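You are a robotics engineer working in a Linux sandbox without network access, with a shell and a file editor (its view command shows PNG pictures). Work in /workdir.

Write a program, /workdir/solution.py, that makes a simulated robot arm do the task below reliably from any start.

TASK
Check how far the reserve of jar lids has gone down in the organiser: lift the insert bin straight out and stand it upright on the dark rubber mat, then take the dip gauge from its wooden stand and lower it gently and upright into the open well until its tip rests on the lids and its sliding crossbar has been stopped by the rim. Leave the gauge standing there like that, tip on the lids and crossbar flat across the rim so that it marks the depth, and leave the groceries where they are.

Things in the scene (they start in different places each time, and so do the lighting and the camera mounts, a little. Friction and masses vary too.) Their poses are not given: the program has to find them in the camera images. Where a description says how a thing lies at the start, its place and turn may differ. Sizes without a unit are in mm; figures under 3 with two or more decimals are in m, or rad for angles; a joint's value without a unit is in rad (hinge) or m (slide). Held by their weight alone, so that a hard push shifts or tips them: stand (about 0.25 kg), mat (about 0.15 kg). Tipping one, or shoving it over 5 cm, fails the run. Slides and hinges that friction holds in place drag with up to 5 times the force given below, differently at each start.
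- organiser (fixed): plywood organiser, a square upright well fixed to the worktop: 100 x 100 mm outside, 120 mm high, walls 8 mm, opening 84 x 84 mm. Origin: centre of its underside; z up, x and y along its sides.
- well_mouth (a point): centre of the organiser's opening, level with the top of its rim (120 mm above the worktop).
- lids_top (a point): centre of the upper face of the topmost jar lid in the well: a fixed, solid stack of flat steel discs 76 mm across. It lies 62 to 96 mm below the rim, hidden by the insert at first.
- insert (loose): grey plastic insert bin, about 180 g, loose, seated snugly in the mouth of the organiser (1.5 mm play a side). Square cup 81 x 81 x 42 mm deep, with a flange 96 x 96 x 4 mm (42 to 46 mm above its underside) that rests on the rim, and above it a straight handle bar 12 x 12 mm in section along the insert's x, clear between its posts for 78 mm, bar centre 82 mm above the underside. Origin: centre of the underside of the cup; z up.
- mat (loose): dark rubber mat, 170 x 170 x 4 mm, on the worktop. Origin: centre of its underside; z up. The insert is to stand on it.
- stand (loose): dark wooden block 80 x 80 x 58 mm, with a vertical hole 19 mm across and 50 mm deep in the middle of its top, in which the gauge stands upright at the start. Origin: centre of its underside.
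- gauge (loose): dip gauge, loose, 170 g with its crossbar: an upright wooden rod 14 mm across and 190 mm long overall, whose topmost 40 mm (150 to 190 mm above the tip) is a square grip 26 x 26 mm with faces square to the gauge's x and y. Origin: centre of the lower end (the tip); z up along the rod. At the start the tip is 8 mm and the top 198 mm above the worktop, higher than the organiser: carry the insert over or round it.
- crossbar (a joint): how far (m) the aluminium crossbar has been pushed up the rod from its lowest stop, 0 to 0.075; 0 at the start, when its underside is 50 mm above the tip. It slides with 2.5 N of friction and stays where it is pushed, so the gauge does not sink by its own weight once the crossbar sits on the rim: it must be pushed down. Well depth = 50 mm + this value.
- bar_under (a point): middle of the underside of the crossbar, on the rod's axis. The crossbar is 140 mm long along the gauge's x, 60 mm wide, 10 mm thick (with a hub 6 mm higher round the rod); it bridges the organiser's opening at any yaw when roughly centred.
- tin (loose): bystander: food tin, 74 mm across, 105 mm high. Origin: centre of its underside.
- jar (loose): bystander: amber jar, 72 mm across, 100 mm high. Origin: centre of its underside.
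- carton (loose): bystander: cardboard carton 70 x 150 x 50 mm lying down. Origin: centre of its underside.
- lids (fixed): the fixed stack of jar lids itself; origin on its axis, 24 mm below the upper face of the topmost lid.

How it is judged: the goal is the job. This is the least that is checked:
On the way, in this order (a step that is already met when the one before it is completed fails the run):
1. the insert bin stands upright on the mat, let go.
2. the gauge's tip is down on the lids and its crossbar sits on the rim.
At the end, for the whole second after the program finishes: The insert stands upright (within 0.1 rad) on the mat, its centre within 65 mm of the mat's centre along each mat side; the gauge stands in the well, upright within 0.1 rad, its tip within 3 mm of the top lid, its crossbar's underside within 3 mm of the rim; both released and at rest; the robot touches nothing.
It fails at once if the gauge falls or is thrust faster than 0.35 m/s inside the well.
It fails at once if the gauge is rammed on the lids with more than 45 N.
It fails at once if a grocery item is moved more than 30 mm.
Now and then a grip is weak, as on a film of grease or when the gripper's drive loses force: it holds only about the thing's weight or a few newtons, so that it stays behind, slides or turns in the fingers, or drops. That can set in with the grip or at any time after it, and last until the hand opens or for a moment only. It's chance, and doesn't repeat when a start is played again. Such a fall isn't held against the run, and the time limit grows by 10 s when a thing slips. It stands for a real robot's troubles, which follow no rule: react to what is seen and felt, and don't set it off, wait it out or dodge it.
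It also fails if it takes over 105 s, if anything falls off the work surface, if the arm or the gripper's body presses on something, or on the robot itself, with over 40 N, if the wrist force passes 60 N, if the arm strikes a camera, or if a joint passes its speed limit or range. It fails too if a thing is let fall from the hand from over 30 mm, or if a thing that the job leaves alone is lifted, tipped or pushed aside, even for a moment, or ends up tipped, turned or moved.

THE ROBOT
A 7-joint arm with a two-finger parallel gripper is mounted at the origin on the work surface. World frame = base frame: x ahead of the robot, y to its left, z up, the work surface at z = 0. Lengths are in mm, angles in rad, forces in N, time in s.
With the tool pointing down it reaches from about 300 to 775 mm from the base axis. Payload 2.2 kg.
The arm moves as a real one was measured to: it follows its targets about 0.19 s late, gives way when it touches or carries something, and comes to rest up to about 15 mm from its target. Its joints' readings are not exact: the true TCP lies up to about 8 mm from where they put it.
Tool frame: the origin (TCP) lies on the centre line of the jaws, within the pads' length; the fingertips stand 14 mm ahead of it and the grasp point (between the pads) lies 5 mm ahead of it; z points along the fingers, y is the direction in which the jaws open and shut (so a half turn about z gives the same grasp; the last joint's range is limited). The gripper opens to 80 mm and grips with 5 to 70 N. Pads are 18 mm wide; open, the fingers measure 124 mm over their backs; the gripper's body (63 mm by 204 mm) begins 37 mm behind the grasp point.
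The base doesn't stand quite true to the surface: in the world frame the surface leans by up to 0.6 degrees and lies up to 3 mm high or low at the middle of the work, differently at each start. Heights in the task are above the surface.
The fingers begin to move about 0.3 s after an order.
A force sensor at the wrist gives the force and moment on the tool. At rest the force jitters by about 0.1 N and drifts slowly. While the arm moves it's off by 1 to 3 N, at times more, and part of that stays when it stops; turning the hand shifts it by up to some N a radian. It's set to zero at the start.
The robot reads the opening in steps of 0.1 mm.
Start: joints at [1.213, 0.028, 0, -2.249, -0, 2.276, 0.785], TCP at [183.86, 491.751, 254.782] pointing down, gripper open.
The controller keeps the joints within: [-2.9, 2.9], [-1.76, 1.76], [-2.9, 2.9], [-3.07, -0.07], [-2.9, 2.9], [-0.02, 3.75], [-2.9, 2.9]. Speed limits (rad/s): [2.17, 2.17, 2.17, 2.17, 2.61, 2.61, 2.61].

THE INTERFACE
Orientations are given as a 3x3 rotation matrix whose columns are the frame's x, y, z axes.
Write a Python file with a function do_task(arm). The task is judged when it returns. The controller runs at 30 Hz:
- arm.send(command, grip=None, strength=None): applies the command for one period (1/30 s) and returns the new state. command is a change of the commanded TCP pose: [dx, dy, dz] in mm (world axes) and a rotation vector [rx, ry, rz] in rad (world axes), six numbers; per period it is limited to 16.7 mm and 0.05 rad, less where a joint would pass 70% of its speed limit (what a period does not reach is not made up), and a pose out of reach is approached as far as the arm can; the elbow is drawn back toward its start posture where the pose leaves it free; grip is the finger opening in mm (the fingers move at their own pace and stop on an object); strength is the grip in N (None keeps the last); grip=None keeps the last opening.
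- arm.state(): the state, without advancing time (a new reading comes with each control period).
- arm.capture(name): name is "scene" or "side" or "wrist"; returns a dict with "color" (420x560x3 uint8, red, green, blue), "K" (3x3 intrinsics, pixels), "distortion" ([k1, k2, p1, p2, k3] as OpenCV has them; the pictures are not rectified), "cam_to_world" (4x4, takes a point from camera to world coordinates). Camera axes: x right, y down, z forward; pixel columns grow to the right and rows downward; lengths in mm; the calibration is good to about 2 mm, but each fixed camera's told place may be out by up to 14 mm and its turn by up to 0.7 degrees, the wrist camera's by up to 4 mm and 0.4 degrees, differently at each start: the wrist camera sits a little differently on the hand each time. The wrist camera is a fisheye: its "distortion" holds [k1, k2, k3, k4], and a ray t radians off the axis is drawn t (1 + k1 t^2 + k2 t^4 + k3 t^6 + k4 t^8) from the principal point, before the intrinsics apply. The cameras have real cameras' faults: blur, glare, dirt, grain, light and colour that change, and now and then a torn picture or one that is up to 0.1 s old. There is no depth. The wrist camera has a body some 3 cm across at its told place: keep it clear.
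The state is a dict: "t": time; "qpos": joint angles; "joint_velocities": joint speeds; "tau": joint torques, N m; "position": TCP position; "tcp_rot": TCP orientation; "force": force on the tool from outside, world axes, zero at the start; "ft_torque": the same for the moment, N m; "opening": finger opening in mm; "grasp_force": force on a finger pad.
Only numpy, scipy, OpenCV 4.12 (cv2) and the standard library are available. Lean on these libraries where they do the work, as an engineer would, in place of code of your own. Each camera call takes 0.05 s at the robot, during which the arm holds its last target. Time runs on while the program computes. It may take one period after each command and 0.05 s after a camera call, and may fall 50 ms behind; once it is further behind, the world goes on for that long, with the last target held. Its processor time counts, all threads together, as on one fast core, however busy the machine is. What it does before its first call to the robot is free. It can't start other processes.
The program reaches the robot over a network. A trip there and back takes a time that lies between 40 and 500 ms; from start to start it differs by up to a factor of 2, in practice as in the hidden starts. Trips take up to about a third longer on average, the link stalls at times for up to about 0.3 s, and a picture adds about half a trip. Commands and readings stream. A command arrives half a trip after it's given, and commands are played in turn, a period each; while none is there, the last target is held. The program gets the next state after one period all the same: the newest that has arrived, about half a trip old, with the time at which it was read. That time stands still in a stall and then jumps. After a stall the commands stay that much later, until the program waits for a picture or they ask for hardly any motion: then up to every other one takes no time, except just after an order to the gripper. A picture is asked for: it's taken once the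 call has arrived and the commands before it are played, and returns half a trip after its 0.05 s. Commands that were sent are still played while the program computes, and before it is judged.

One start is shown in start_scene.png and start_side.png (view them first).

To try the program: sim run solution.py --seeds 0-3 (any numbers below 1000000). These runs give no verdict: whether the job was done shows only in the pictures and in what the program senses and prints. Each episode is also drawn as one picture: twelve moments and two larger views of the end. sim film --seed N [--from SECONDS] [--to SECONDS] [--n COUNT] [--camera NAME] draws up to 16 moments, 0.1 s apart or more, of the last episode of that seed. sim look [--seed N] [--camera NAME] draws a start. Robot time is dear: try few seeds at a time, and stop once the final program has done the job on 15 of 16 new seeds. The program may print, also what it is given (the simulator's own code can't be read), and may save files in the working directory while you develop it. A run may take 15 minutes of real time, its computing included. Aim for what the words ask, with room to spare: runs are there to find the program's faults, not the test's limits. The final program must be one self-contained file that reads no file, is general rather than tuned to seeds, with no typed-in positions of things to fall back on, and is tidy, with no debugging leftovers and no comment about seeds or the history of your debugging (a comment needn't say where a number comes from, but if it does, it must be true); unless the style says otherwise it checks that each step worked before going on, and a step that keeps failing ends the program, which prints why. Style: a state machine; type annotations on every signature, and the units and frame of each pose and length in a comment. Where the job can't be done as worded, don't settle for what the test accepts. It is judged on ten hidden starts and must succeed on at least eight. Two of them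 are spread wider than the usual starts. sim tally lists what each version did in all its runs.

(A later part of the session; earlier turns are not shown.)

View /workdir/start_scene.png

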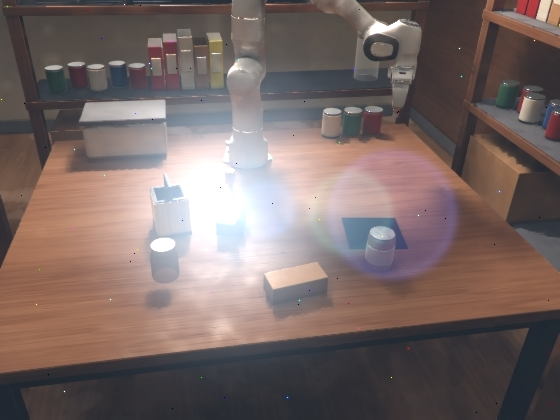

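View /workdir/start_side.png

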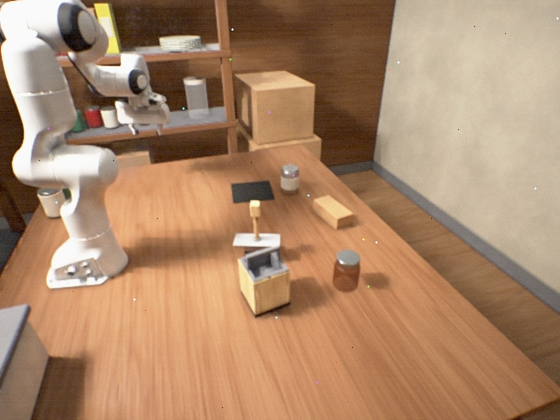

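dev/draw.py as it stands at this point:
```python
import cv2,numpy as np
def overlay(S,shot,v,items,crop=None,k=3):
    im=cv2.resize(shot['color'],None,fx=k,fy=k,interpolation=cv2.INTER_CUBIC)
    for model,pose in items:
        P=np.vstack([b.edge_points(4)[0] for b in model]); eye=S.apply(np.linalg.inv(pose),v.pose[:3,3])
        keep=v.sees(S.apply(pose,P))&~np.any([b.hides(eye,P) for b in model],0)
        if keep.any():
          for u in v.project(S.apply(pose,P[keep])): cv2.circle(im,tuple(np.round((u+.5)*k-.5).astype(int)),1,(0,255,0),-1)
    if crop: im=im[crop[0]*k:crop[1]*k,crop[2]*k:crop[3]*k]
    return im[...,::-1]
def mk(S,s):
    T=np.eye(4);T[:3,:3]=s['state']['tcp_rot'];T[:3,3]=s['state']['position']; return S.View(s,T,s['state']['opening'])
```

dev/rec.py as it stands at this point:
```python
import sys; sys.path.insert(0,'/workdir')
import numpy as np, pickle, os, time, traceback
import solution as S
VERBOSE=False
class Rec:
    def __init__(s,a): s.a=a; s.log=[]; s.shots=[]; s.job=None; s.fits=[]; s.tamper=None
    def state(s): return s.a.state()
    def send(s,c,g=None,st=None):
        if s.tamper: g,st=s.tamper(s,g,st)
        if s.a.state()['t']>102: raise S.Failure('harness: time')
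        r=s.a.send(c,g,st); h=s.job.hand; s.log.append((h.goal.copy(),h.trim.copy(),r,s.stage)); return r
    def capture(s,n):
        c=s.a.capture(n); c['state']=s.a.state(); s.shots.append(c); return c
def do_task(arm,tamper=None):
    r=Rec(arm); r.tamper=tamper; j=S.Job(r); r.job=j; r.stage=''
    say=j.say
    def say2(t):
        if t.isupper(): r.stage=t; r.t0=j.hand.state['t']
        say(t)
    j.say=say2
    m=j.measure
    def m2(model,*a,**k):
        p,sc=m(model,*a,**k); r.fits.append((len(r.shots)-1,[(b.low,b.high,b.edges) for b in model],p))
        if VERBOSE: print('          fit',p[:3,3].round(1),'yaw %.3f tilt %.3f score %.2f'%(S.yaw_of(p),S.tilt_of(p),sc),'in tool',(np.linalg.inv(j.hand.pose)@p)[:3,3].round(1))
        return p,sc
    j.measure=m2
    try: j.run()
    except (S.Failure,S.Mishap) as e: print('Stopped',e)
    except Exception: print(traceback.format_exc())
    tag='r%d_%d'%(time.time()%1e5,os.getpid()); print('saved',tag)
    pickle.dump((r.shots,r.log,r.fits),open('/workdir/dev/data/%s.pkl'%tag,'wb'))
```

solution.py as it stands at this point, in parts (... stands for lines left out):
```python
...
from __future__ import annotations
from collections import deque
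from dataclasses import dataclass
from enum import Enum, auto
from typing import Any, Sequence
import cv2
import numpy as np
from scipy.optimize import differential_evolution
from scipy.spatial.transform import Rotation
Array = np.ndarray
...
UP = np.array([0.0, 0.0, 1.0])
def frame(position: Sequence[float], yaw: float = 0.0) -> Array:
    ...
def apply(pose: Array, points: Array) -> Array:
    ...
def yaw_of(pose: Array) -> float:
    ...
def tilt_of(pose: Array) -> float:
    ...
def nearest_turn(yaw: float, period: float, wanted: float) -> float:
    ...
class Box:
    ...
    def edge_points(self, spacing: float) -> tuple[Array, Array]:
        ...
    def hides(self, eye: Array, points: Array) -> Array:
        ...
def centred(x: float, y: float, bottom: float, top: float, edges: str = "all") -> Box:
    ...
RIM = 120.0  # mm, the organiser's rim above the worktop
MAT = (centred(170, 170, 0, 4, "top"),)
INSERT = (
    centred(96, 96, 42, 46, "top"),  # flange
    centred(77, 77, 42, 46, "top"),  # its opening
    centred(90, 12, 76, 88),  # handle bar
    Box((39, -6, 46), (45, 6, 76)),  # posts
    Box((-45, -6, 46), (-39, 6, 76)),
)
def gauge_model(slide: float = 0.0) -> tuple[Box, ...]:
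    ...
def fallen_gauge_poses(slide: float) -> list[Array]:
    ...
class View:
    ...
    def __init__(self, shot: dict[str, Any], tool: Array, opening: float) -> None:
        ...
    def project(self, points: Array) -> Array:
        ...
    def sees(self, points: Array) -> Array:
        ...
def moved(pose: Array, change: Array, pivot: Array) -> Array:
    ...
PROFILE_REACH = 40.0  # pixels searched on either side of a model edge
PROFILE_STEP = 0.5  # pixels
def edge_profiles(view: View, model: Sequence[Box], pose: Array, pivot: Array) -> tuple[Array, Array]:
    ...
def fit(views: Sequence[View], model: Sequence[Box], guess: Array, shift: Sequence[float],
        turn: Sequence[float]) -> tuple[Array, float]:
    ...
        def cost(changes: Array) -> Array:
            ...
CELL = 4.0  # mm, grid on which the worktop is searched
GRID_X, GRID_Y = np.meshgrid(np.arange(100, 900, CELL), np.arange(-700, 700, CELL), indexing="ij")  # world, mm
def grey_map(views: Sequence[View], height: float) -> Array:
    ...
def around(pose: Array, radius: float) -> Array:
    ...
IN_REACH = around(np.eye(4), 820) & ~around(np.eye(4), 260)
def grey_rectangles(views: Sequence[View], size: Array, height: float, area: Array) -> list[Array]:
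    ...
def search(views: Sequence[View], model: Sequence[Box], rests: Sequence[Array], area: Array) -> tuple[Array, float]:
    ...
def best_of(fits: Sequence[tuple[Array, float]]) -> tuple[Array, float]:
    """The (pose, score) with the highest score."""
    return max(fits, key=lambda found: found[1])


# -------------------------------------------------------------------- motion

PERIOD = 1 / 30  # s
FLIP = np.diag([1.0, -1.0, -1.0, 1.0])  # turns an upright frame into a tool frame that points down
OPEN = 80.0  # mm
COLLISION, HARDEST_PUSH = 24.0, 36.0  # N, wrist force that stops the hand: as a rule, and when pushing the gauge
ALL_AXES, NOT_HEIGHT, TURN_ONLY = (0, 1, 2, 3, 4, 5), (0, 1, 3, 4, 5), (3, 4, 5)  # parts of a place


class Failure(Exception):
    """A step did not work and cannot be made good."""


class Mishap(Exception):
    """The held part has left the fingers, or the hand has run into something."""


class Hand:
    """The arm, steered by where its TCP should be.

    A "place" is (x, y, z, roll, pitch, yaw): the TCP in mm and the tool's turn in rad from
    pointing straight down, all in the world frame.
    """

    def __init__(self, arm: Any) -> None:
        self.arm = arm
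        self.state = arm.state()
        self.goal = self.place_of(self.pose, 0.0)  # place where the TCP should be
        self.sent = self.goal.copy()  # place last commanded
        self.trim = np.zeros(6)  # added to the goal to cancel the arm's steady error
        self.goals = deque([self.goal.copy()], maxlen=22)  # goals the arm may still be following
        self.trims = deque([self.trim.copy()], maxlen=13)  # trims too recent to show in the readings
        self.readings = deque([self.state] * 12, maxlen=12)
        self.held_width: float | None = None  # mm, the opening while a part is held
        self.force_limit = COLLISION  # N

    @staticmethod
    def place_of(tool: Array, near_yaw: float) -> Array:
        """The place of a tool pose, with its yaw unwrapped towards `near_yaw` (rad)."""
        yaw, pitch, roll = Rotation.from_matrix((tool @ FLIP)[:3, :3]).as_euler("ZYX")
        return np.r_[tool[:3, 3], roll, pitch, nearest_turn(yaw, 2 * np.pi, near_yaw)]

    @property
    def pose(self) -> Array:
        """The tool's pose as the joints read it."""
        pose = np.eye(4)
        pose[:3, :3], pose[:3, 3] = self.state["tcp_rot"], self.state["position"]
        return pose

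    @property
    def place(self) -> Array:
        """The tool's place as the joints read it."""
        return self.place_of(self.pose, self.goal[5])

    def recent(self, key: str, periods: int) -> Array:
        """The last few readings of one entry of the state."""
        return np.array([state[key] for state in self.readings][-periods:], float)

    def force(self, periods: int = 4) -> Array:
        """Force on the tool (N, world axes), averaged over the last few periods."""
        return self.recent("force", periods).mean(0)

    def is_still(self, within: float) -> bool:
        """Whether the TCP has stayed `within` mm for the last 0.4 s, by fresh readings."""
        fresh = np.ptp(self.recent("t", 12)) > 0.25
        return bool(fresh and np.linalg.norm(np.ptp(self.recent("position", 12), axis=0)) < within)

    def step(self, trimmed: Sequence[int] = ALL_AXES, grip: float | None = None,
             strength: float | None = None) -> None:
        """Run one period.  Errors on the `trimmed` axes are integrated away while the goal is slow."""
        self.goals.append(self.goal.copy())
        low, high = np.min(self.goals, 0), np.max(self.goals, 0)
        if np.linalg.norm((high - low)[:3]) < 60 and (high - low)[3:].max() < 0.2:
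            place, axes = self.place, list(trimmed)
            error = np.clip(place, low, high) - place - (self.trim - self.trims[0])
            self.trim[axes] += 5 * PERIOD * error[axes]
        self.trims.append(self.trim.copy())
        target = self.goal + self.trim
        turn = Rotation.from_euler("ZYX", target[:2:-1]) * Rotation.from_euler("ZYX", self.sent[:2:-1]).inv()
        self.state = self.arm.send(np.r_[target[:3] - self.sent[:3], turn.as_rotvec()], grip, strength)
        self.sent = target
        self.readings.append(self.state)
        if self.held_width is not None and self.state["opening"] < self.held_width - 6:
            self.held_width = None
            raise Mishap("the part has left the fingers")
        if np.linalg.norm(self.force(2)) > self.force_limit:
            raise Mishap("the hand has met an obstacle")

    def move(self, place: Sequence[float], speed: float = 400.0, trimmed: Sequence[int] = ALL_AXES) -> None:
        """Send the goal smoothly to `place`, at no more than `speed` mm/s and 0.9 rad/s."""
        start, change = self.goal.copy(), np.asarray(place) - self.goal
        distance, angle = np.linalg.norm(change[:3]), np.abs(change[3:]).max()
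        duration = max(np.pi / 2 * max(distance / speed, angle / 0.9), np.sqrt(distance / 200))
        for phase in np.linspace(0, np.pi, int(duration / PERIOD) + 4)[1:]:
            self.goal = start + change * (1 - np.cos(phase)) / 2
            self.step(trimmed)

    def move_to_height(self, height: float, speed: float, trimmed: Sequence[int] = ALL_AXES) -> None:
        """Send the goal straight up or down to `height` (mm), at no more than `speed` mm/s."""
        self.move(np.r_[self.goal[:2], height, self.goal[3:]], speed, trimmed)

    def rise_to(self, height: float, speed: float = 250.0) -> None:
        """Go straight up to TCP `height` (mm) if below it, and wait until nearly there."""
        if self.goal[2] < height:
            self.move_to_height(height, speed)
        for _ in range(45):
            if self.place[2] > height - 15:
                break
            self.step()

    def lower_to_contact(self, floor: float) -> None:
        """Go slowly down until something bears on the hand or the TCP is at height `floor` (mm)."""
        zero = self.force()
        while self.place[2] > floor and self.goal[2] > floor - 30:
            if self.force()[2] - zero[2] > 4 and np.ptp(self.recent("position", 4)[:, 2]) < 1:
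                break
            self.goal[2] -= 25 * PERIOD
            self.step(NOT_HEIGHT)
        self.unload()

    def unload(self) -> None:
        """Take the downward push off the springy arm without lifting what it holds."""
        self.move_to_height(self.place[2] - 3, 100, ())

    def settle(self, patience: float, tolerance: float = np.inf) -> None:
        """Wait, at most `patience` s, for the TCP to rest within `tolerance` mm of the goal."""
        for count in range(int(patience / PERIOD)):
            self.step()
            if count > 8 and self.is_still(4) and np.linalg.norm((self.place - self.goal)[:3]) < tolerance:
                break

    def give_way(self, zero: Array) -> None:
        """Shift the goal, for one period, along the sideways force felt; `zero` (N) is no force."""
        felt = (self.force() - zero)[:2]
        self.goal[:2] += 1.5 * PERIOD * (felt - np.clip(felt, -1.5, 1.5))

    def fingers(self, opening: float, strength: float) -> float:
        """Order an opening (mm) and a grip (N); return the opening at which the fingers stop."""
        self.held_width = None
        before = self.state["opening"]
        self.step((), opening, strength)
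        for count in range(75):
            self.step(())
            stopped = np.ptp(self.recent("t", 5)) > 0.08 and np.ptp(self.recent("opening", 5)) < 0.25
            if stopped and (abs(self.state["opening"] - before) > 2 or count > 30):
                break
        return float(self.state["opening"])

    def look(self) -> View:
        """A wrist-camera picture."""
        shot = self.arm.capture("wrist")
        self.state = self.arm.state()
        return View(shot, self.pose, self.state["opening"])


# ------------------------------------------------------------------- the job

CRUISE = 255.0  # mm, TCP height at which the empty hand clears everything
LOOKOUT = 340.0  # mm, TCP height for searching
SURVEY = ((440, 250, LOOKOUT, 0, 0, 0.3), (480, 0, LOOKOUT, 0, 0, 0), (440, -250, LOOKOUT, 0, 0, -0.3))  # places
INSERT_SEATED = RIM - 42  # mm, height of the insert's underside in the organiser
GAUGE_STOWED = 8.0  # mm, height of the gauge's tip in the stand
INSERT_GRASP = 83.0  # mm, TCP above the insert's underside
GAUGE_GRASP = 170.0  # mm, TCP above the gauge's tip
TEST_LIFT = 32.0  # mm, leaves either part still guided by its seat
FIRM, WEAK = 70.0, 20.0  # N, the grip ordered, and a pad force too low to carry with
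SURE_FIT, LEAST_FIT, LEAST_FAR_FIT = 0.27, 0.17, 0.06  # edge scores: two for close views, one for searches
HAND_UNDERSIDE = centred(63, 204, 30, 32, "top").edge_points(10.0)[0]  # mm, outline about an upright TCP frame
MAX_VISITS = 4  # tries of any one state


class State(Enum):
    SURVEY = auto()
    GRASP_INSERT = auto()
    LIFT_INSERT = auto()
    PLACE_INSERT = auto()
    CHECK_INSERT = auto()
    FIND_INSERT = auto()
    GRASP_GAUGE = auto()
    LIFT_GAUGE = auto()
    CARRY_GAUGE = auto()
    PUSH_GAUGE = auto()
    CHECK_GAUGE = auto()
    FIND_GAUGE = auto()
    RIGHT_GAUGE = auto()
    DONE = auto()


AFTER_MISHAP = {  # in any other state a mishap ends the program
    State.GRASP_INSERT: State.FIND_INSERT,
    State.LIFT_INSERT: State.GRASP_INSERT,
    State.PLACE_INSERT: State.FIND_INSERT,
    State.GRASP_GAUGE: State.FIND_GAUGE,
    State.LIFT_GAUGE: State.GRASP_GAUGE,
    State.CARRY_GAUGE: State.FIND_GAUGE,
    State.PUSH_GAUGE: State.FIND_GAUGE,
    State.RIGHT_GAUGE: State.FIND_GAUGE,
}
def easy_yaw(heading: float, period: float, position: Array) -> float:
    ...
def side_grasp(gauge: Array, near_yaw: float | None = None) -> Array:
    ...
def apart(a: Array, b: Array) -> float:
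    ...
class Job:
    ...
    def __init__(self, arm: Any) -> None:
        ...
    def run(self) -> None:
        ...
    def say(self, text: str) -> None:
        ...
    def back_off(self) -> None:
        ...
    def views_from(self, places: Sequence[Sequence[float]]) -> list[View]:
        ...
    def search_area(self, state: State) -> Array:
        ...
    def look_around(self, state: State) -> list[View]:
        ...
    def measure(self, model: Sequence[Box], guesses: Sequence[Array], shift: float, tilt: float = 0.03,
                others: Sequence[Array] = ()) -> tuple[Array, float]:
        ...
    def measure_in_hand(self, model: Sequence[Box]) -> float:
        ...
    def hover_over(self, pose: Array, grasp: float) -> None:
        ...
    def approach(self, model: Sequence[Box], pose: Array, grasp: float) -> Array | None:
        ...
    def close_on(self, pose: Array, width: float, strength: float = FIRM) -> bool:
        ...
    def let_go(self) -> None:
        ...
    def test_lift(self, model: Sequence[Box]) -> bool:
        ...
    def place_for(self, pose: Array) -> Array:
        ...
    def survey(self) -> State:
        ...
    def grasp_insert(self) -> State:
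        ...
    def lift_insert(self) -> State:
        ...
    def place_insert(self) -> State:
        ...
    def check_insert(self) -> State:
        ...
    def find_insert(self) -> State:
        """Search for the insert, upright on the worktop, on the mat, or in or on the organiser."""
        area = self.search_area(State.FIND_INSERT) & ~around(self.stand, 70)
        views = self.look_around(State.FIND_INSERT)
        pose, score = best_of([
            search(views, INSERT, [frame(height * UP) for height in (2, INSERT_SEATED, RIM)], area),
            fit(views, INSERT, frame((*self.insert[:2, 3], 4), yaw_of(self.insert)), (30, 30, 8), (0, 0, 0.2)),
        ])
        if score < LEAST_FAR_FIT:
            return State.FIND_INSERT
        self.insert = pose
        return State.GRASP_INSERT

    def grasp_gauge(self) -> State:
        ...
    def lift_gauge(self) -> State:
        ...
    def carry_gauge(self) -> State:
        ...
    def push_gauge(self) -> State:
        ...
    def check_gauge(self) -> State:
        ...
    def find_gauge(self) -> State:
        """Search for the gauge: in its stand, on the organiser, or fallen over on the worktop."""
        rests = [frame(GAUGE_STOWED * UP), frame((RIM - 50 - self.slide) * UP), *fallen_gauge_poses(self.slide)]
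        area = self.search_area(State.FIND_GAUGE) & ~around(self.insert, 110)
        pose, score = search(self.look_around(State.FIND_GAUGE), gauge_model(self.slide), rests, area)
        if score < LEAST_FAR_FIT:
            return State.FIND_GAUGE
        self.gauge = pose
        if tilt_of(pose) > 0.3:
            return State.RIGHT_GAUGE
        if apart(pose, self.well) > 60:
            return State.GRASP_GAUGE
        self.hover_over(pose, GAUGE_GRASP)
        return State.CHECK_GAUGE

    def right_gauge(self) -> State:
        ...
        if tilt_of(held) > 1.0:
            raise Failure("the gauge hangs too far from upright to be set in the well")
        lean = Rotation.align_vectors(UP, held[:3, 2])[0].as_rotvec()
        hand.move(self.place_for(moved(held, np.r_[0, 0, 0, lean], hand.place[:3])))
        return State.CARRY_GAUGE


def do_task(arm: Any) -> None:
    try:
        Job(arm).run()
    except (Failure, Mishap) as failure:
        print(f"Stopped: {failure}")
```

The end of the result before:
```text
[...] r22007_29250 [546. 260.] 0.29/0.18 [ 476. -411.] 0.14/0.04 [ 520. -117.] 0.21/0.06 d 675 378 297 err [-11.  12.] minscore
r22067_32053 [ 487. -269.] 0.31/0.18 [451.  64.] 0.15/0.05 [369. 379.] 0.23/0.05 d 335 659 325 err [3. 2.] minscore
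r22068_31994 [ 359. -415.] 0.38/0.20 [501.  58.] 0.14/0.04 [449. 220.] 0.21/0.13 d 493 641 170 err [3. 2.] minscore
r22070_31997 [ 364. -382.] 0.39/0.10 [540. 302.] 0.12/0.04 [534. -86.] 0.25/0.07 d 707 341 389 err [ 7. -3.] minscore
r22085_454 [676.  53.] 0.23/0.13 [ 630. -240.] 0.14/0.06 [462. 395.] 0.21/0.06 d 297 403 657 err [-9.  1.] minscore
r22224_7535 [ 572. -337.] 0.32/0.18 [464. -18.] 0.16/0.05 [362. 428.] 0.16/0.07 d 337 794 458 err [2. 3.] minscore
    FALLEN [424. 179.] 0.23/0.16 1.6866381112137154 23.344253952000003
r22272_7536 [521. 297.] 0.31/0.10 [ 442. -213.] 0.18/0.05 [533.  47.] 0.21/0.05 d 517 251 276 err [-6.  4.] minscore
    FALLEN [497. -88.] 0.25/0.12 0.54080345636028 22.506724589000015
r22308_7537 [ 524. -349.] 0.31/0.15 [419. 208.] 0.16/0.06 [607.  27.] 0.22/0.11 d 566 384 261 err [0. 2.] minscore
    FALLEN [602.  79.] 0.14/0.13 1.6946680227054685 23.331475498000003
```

```bash
cd /workdir/dev; cat > t4.py <<'EOF'
import pickle,glob,sys,time,cProfile,pstats; sys.path.insert(0,'/workdir'); import solution as S
from draw import *
sh,log,fits=pickle.load(open('data/r22224_7535.pkl','rb'))
fg=[l for l in log if l[3]=='FIND_GAUGE'];t0=fg[0][2]['t']; V=[mk(S,s) for s in sh if s['state']['t']>t0][:3]
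cProfile.run("print(S.search(V,S.gauge_model(),[S.frame(8*S.UP),S.frame(70*S.UP),*S.fallen_gauge_poses(0)],S.IN_REACH&S.around(S.frame(fg[0][2]['position']),260)))",'p')
pstats.Stats('p').sort_stats('cumtime').print_stats(18)
EOF
python3 t4.py | cut -c1-150
```

```text
(array([[-7.99096572e-01, -6.00099345e-02,  5.98200197e-01,
         4.24272070e+02],
       [-6.01084181e-01,  9.95021782e-02, -7.92967290e-01,
         1.79258422e+02],
       [-1.19363074e-02, -9.93226119e-01, -1.15582872e-01,
         3.28603126e+01],
       [ 0.00000000e+00,  0.00000000e+00,  0.00000000e+00,
         1.00000000e+00]]), 0.22895443439483643)
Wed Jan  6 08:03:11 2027    p

         2424736 function calls (2424706 primitive calls) in 13.219 seconds

   Ordered by: cumulative time
   List reduced from 322 to 18 due to restriction <18>

   ncalls  tottime  percall  cumtime  percall filename:lineno(function)
        1    0.000    0.000   13.219   13.219 {built-in method builtins.exec}
        1    0.000    0.000   13.219   13.219 <string>:1(<module>)
        1    0.008    0.008   13.215   13.215 /workdir/solution.py:277(search)
       42    0.007    0.000   10.873    0.259 /workdir/solution.py:203(fit)
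    14106    0.011    0.000    8.236    0.001 {built-in method builtins.next}
     2743    0.965    0.000    3.129    0.001 /workdir/solution.py:218(cost)
        7    0.028    0.004    2.321    0.332 /workdir/solution.py:255(grey_rectangles)
     3520    2.106    0.001    2.106    0.001 {remap}
```

```bash
cd /workdir; python3 - <<'EOF'
s=open('solution.py').read()
def rep(a,b):
    global s
    assert s.count(a)==1,(a,s.count(a)); s=s.replace(a,b)
rep('''def do_task(arm: Any) -> None:
''','''def do_task(arm: Any) -> None:
    cv2.setNumThreads(1)
''')
rep('''        if score < LEAST_FAR_FIT:
            return State.FIND_GAUGE''','''        if score < 2 * LEAST_FAR_FIT:  # its many possible poses make chance matches likelier
            return State.FIND_GAUGE''')
open('solution.py','w').write(s)
EOF
cat > dev/fault_a.py <<'EOF'
import sys; sys.path.insert(0,'/workdir/dev')
import rec, numpy as np
def do_task(arm):
    st={'n':0,'w':0}
    def tamper(r,g,s):
        h=r.job.hand
        if r.stage=='PLACE_INSERT' and st['n']<9:
            d=np.linalg.norm(h.goal[:2]-r.job.well[:2,3]); e=np.linalg.norm(h.goal[:2]-r.job.mat[:2,3])
            if e<60 or st['n']:
                st['n']+=1
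                return (20 if st['n']<9 else 0),s
        if r.stage=='PUSH_GAUGE' and not st['w']:
            st['w']=1; return g,5
        return g,s
    rec.do_task(arm,tamper)
EOF
cat > dev/fault_b.py <<'EOF'
import sys; sys.path.insert(0,'/workdir/dev')
import rec, numpy as np
class Spoof:
    def __init__(s,a): s.a=a
    def f(s,d): d=dict(d); d['grasp_force']=70.; return d
    def state(s): return s.f(s.a.state())
    def send(s,*a): return s.f(s.a.send(*a))
    def capture(s,n): return s.a.capture(n)
def do_task(arm):
    st={'n':0,'w':0}
    def tamper(r,g,s):
        h=r.job.hand
        if r.stage=='LIFT_GAUGE' and not st['w']:
            st['w']=1; return 28,s
        if r.stage=='CARRY_GAUGE' and st['n']<9 and (h.goal[2]<300 or st['n']):
            st['n']+=1
            return (34 if st['n']<9 else 0),s
        return g,s
    rec.do_task(Spoof(arm),tamper)
EOF
sim run dev/fault_a.py --seeds 22-24 | grep -v printed:; sim run dev/fault_b.py --seeds 25-26 | grep -v printed:
```

```text
seed 22: ran (76.88 s, 9.74 s of it while the program computed)
  peaks (forces smoothed over 0.04 s; joint_speed as a share of its limit): {'wrist_N': 3.13, 'joint_speed': 0.37}
      0.0 s  SURVEY
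      7.3 s  GRASP_INSERT
     16.0 s  LIFT_INSERT
     19.4 s  PLACE_INSERT
     21.1 s  the part has left the fingers
     21.6 s  FIND_INSERT
     28.5 s  GRASP_INSERT
     42.8 s  the fingers stopped at 0.4 mm, not at 12 mm
     44.2 s  GRASP_INSERT
     52.7 s  FIND_INSERT
     60.2 s  GRASP_INSERT
     66.1 s  FIND_INSERT
    Stopped GRASP_INSERT keeps failing
    saved r22758_14219
seed 23: ran (89.62 s, 6.63 s of it while the program computed)
  peaks (forces smoothed over 0.04 s; joint_speed as a share of its limit): {'wrist_N': 19.65, 'joint_speed': 0.41}
      0.0 s  SURVEY
      6.6 s  GRASP_INSERT
     15.2 s  LIFT_INSERT
     18.1 s  PLACE_INSERT
     21.1 s  the part has left the fingers
     21.6 s  FIND_INSERT
     28.3 s  GRASP_INSERT
     38.7 s  LIFT_INSERT
     42.4 s  PLACE_INSERT
     47.9 s  CHECK_INSERT
     50.0 s  the insert stands 1, 6 mm from the middle of the mat
     50.0 s  GRASP_GAUGE
     59.3 s  LIFT_GAUGE
     60.9 s  the grip is weak
     64.3 s  GRASP_GAUGE
     70.4 s  LIFT_GAUGE
     73.8 s  CARRY_GAUGE
     79.1 s  PUSH_GAUGE
     86.3 s  CHECK_GAUGE
     87.0 s  the gauge reads 89 mm, 5 mm off centre, tilt 0.02 rad, crossbar 1 mm above the rim
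    saved r22789_14220
seed 24: ran (73.08 s, 11.28 s of it while the program computed)
  peaks (forces smoothed over 0.04 s; joint_speed as a share of its limit): {'wrist_N': 3.59, 'joint_speed': 0.43}
      0.0 s  SURVEY
      7.0 s  GRASP_INSERT
     15.8 s  LIFT_INSERT
     19.0 s  PLACE_INSERT
     21.6 s  the part has left the fingers
     22.0 s  FIND_INSERT
     29.2 s  GRASP_INSERT
     35.0 s  FIND_INSERT
     43.1 s  GRASP_INSERT
     49.7 s  FIND_INSERT
     56.7 s  GRASP_INSERT
     61.8 s  FIND_INSERT
    Stopped GRASP_INSERT keeps failing
    saved r22758_14223
seed 22 drawn, picture: /workdir/pics/film_35_22.png
seed 23 drawn, picture: /workdir/pics/film_35_23.png
seed 24 drawn, picture: /workdir/pics/film_35_24.png
3 run
seed 25: ran (85.63 s, 9.22 s of it while the program computed)
  peaks (forces smoothed over 0.04 s; joint_speed as a share of its limit): {'wrist_N': 22.4, 'joint_speed': 0.37}
      0.0 s  SURVEY
      7.0 s  GRASP_INSERT
     15.1 s  LIFT_INSERT
     18.9 s  PLACE_INSERT
     27.3 s  CHECK_INSERT
     29.8 s  the insert stands -1, 6 mm from the middle of the mat
     29.8 s  GRASP_GAUGE
     36.8 s  LIFT_GAUGE
     38.9 s  the part is sliding in the fingers
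     42.2 s  GRASP_GAUGE
     49.0 s  LIFT_GAUGE
     52.9 s  CARRY_GAUGE
     56.6 s  the part has left the fingers
     57.0 s  FIND_GAUGE
     69.6 s  CHECK_GAUGE
     70.3 s  the gauge reads 62 mm, 4 mm off centre, tilt 0.02 rad, crossbar -3 mm above the rim
     70.3 s  GRASP_GAUGE
     76.9 s  PUSH_GAUGE
     82.0 s  CHECK_GAUGE
     82.8 s  the gauge reads 80 mm, 3 mm off centre, tilt 0.02 rad, crossbar -2 mm above the rim
    saved r22962_19952
seed 26: ran (94.29 s, 25.36 s of it while the program computed)
  peaks (forces smoothed over 0.04 s; joint_speed as a share of its limit): {'wrist_N': 12.34, 'joint_speed': 0.72}
      0.0 s  SURVEY
      7.2 s  GRASP_INSERT
     17.3 s  LIFT_INSERT
     22.6 s  PLACE_INSERT
     30.9 s  CHECK_INSERT
     33.6 s  the insert stands -9, 1 mm from the middle of the mat
     33.6 s  GRASP_GAUGE
     37.3 s  FIND_GAUGE
     45.1 s  FIND_GAUGE
     56.7 s  RIGHT_GAUGE
     65.5 s  FIND_GAUGE
     73.4 s  FIND_GAUGE
    Stopped FIND_GAUGE keeps failing
    saved r23020_19953
seed 25 drawn, picture: /workdir/pics/film_37_25.png
seed 26 drawn, picture: /workdir/pics/film_37_26.png
2 run
```

```bash
cd /workdir/dev; python3 - <<'EOF'
import pickle,cv2,numpy as np
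rows=[]
for f,idx in (('r23020_19953',[0,1,2,8]),('r22758_14219',[6,7,8,9]),('r22758_14223',[6,7,8,9])):
    sh,log,fits=pickle.load(open(f'data/{f}.pkl','rb'))
    print([round(s['state']['t'],1) for s in sh]); print([sh[i]['state']['position'].round() for i in idx])
    rows.append(np.hstack([sh[i]['color'][:350,30:530] for i in idx]))
cv2.imwrite('b.png',np.vstack(rows)[...,::-1])
EOF
```

View /workdir/dev/b.png

```text
[2.6, 4.9, 7.2, 11.4, 12.0, 13.8, 19.8, 20.2, 33.2, 33.6, 36.7, 37.3, 41.0, 43.1, 45.1, 52.2, 54.4, 56.7, 64.9, 65.5, 69.0, 71.1, 73.4, 82.6, 84.9, 87.1]
[array([438., 251., 337.]), array([484.,   0., 340.]), array([ 440., -248.,  340.]), array([ 534., -385.,  232.])]
[2.6, 5.1, 7.3, 11.3, 13.1, 18.5, 24.4, 26.4, 28.5, 33.6, 34.2, 39.3, 39.7, 46.7, 47.2, 52.3, 52.7, 55.8, 58.0, 60.2, 65.7, 66.1, 69.3, 71.5, 73.5]
[array([ 467., -158.,  339.]), array([578., -31., 342.]), array([482., 102., 338.]), array([ 483., -249.,  255.])]
[2.6, 4.8, 7.0, 11.1, 12.9, 18.2, 25.2, 27.2, 29.2, 34.4, 35.0, 38.7, 40.9, 43.1, 49.1, 49.7, 52.6, 54.6, 56.7, 61.4, 61.8, 65.5, 67.7, 69.9]
[array([259., 418., 339.]), array([421., 399., 342.]), array([434., 234., 338.]), array([290., 476., 255.])]
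```

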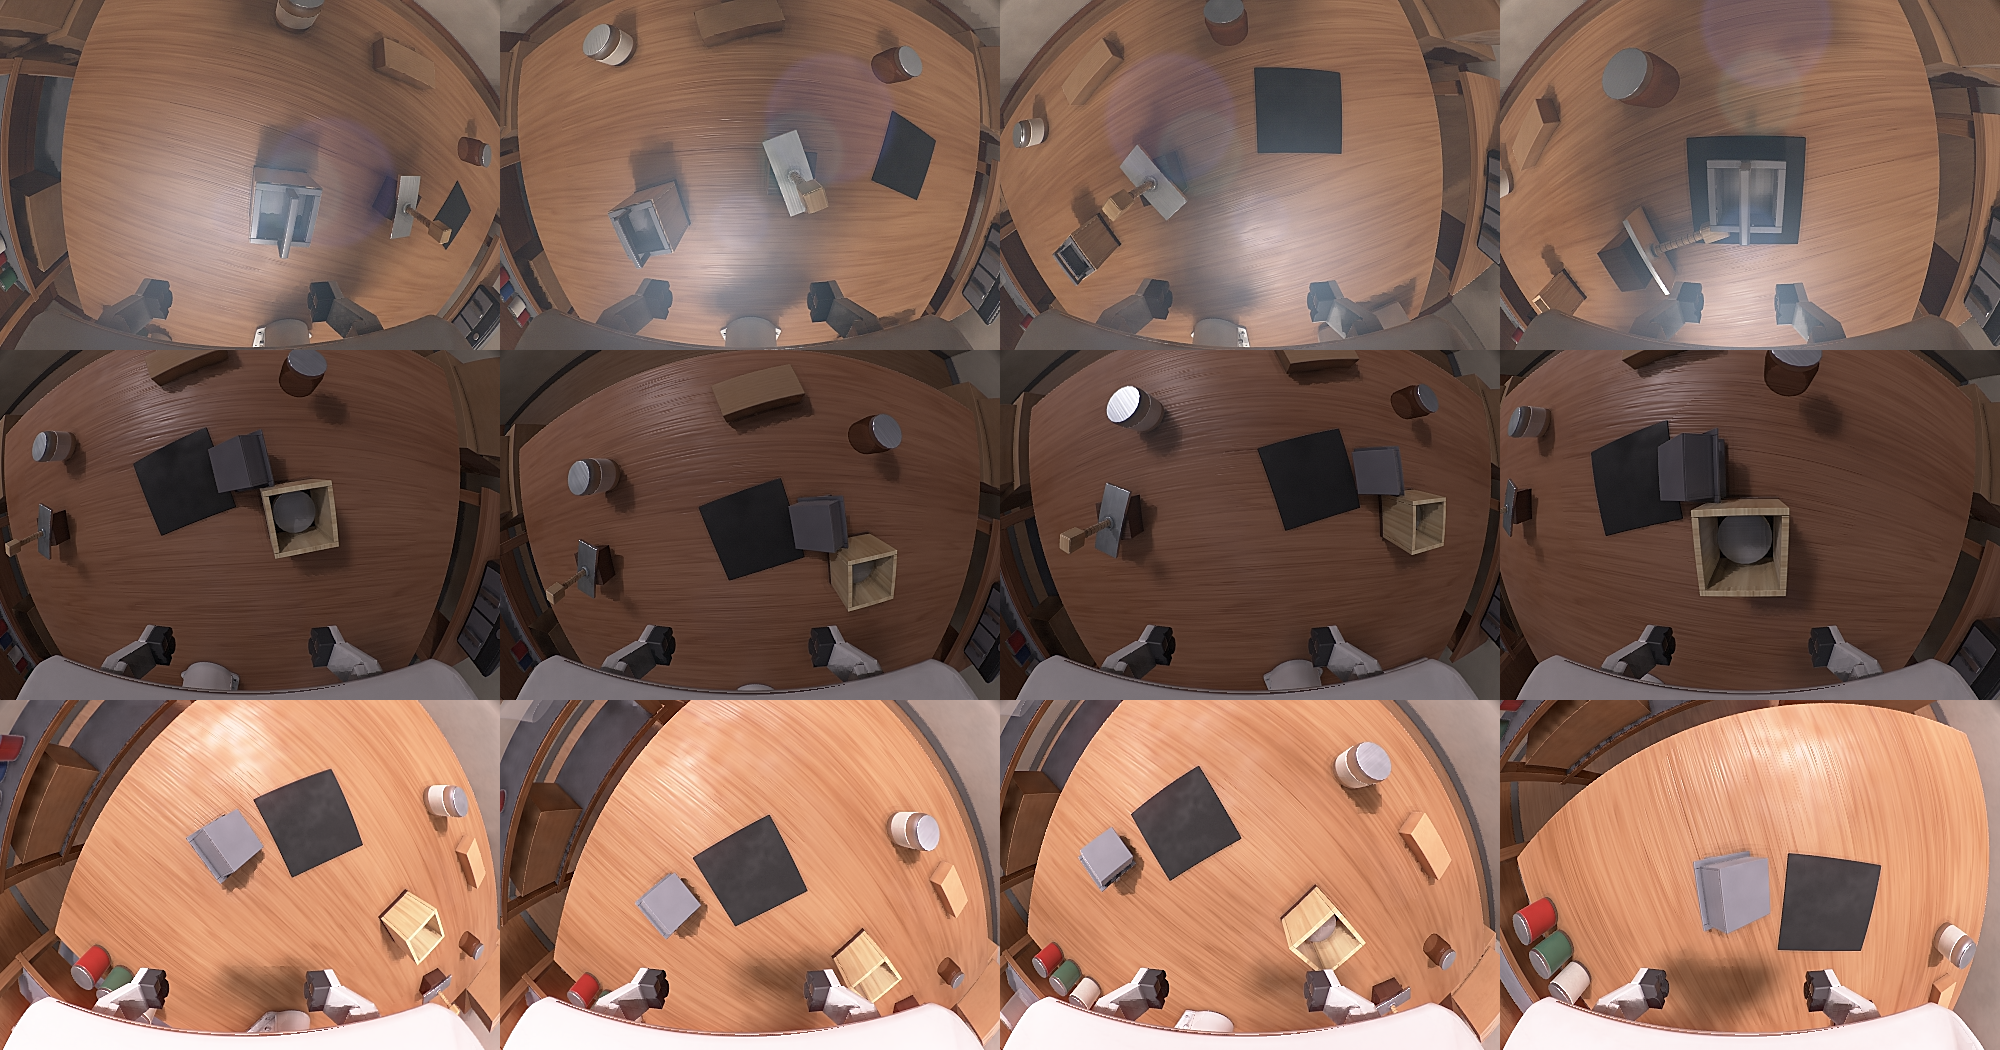

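```bash
cd /workdir; cat > dev/surv.py <<'EOF'
import sys; sys.path.insert(0,'/workdir/dev')
import rec, pickle, time, os, numpy as np
S=rec.S
def do_task(arm):
    r=rec.Rec(arm); j=S.Job(r); r.job=j; r.stage=''
    j.views_from(S.SURVEY)
    pickle.dump((r.shots,[],[]),open('/workdir/dev/data/s%d_%d.pkl'%(time.time()%1e5,os.getpid()),'wb'))
EOF
sim run dev/surv.py --seeds 100-115 | grep -c ran; cd dev; python3 - <<'EOF'
import pickle,cv2,numpy as np,glob
v=[pickle.load(open(f,'rb'))[0][1]['color'][:300,30:530] for f in sorted(glob.glob('data/s*.pkl'))]
cv2.imwrite('b.png',np.vstack([np.hstack(v[i:i+4]) for i in range(0,16,4)])[...,::-1])
EOF
```

View /workdir/dev/b.png

```text
16
```

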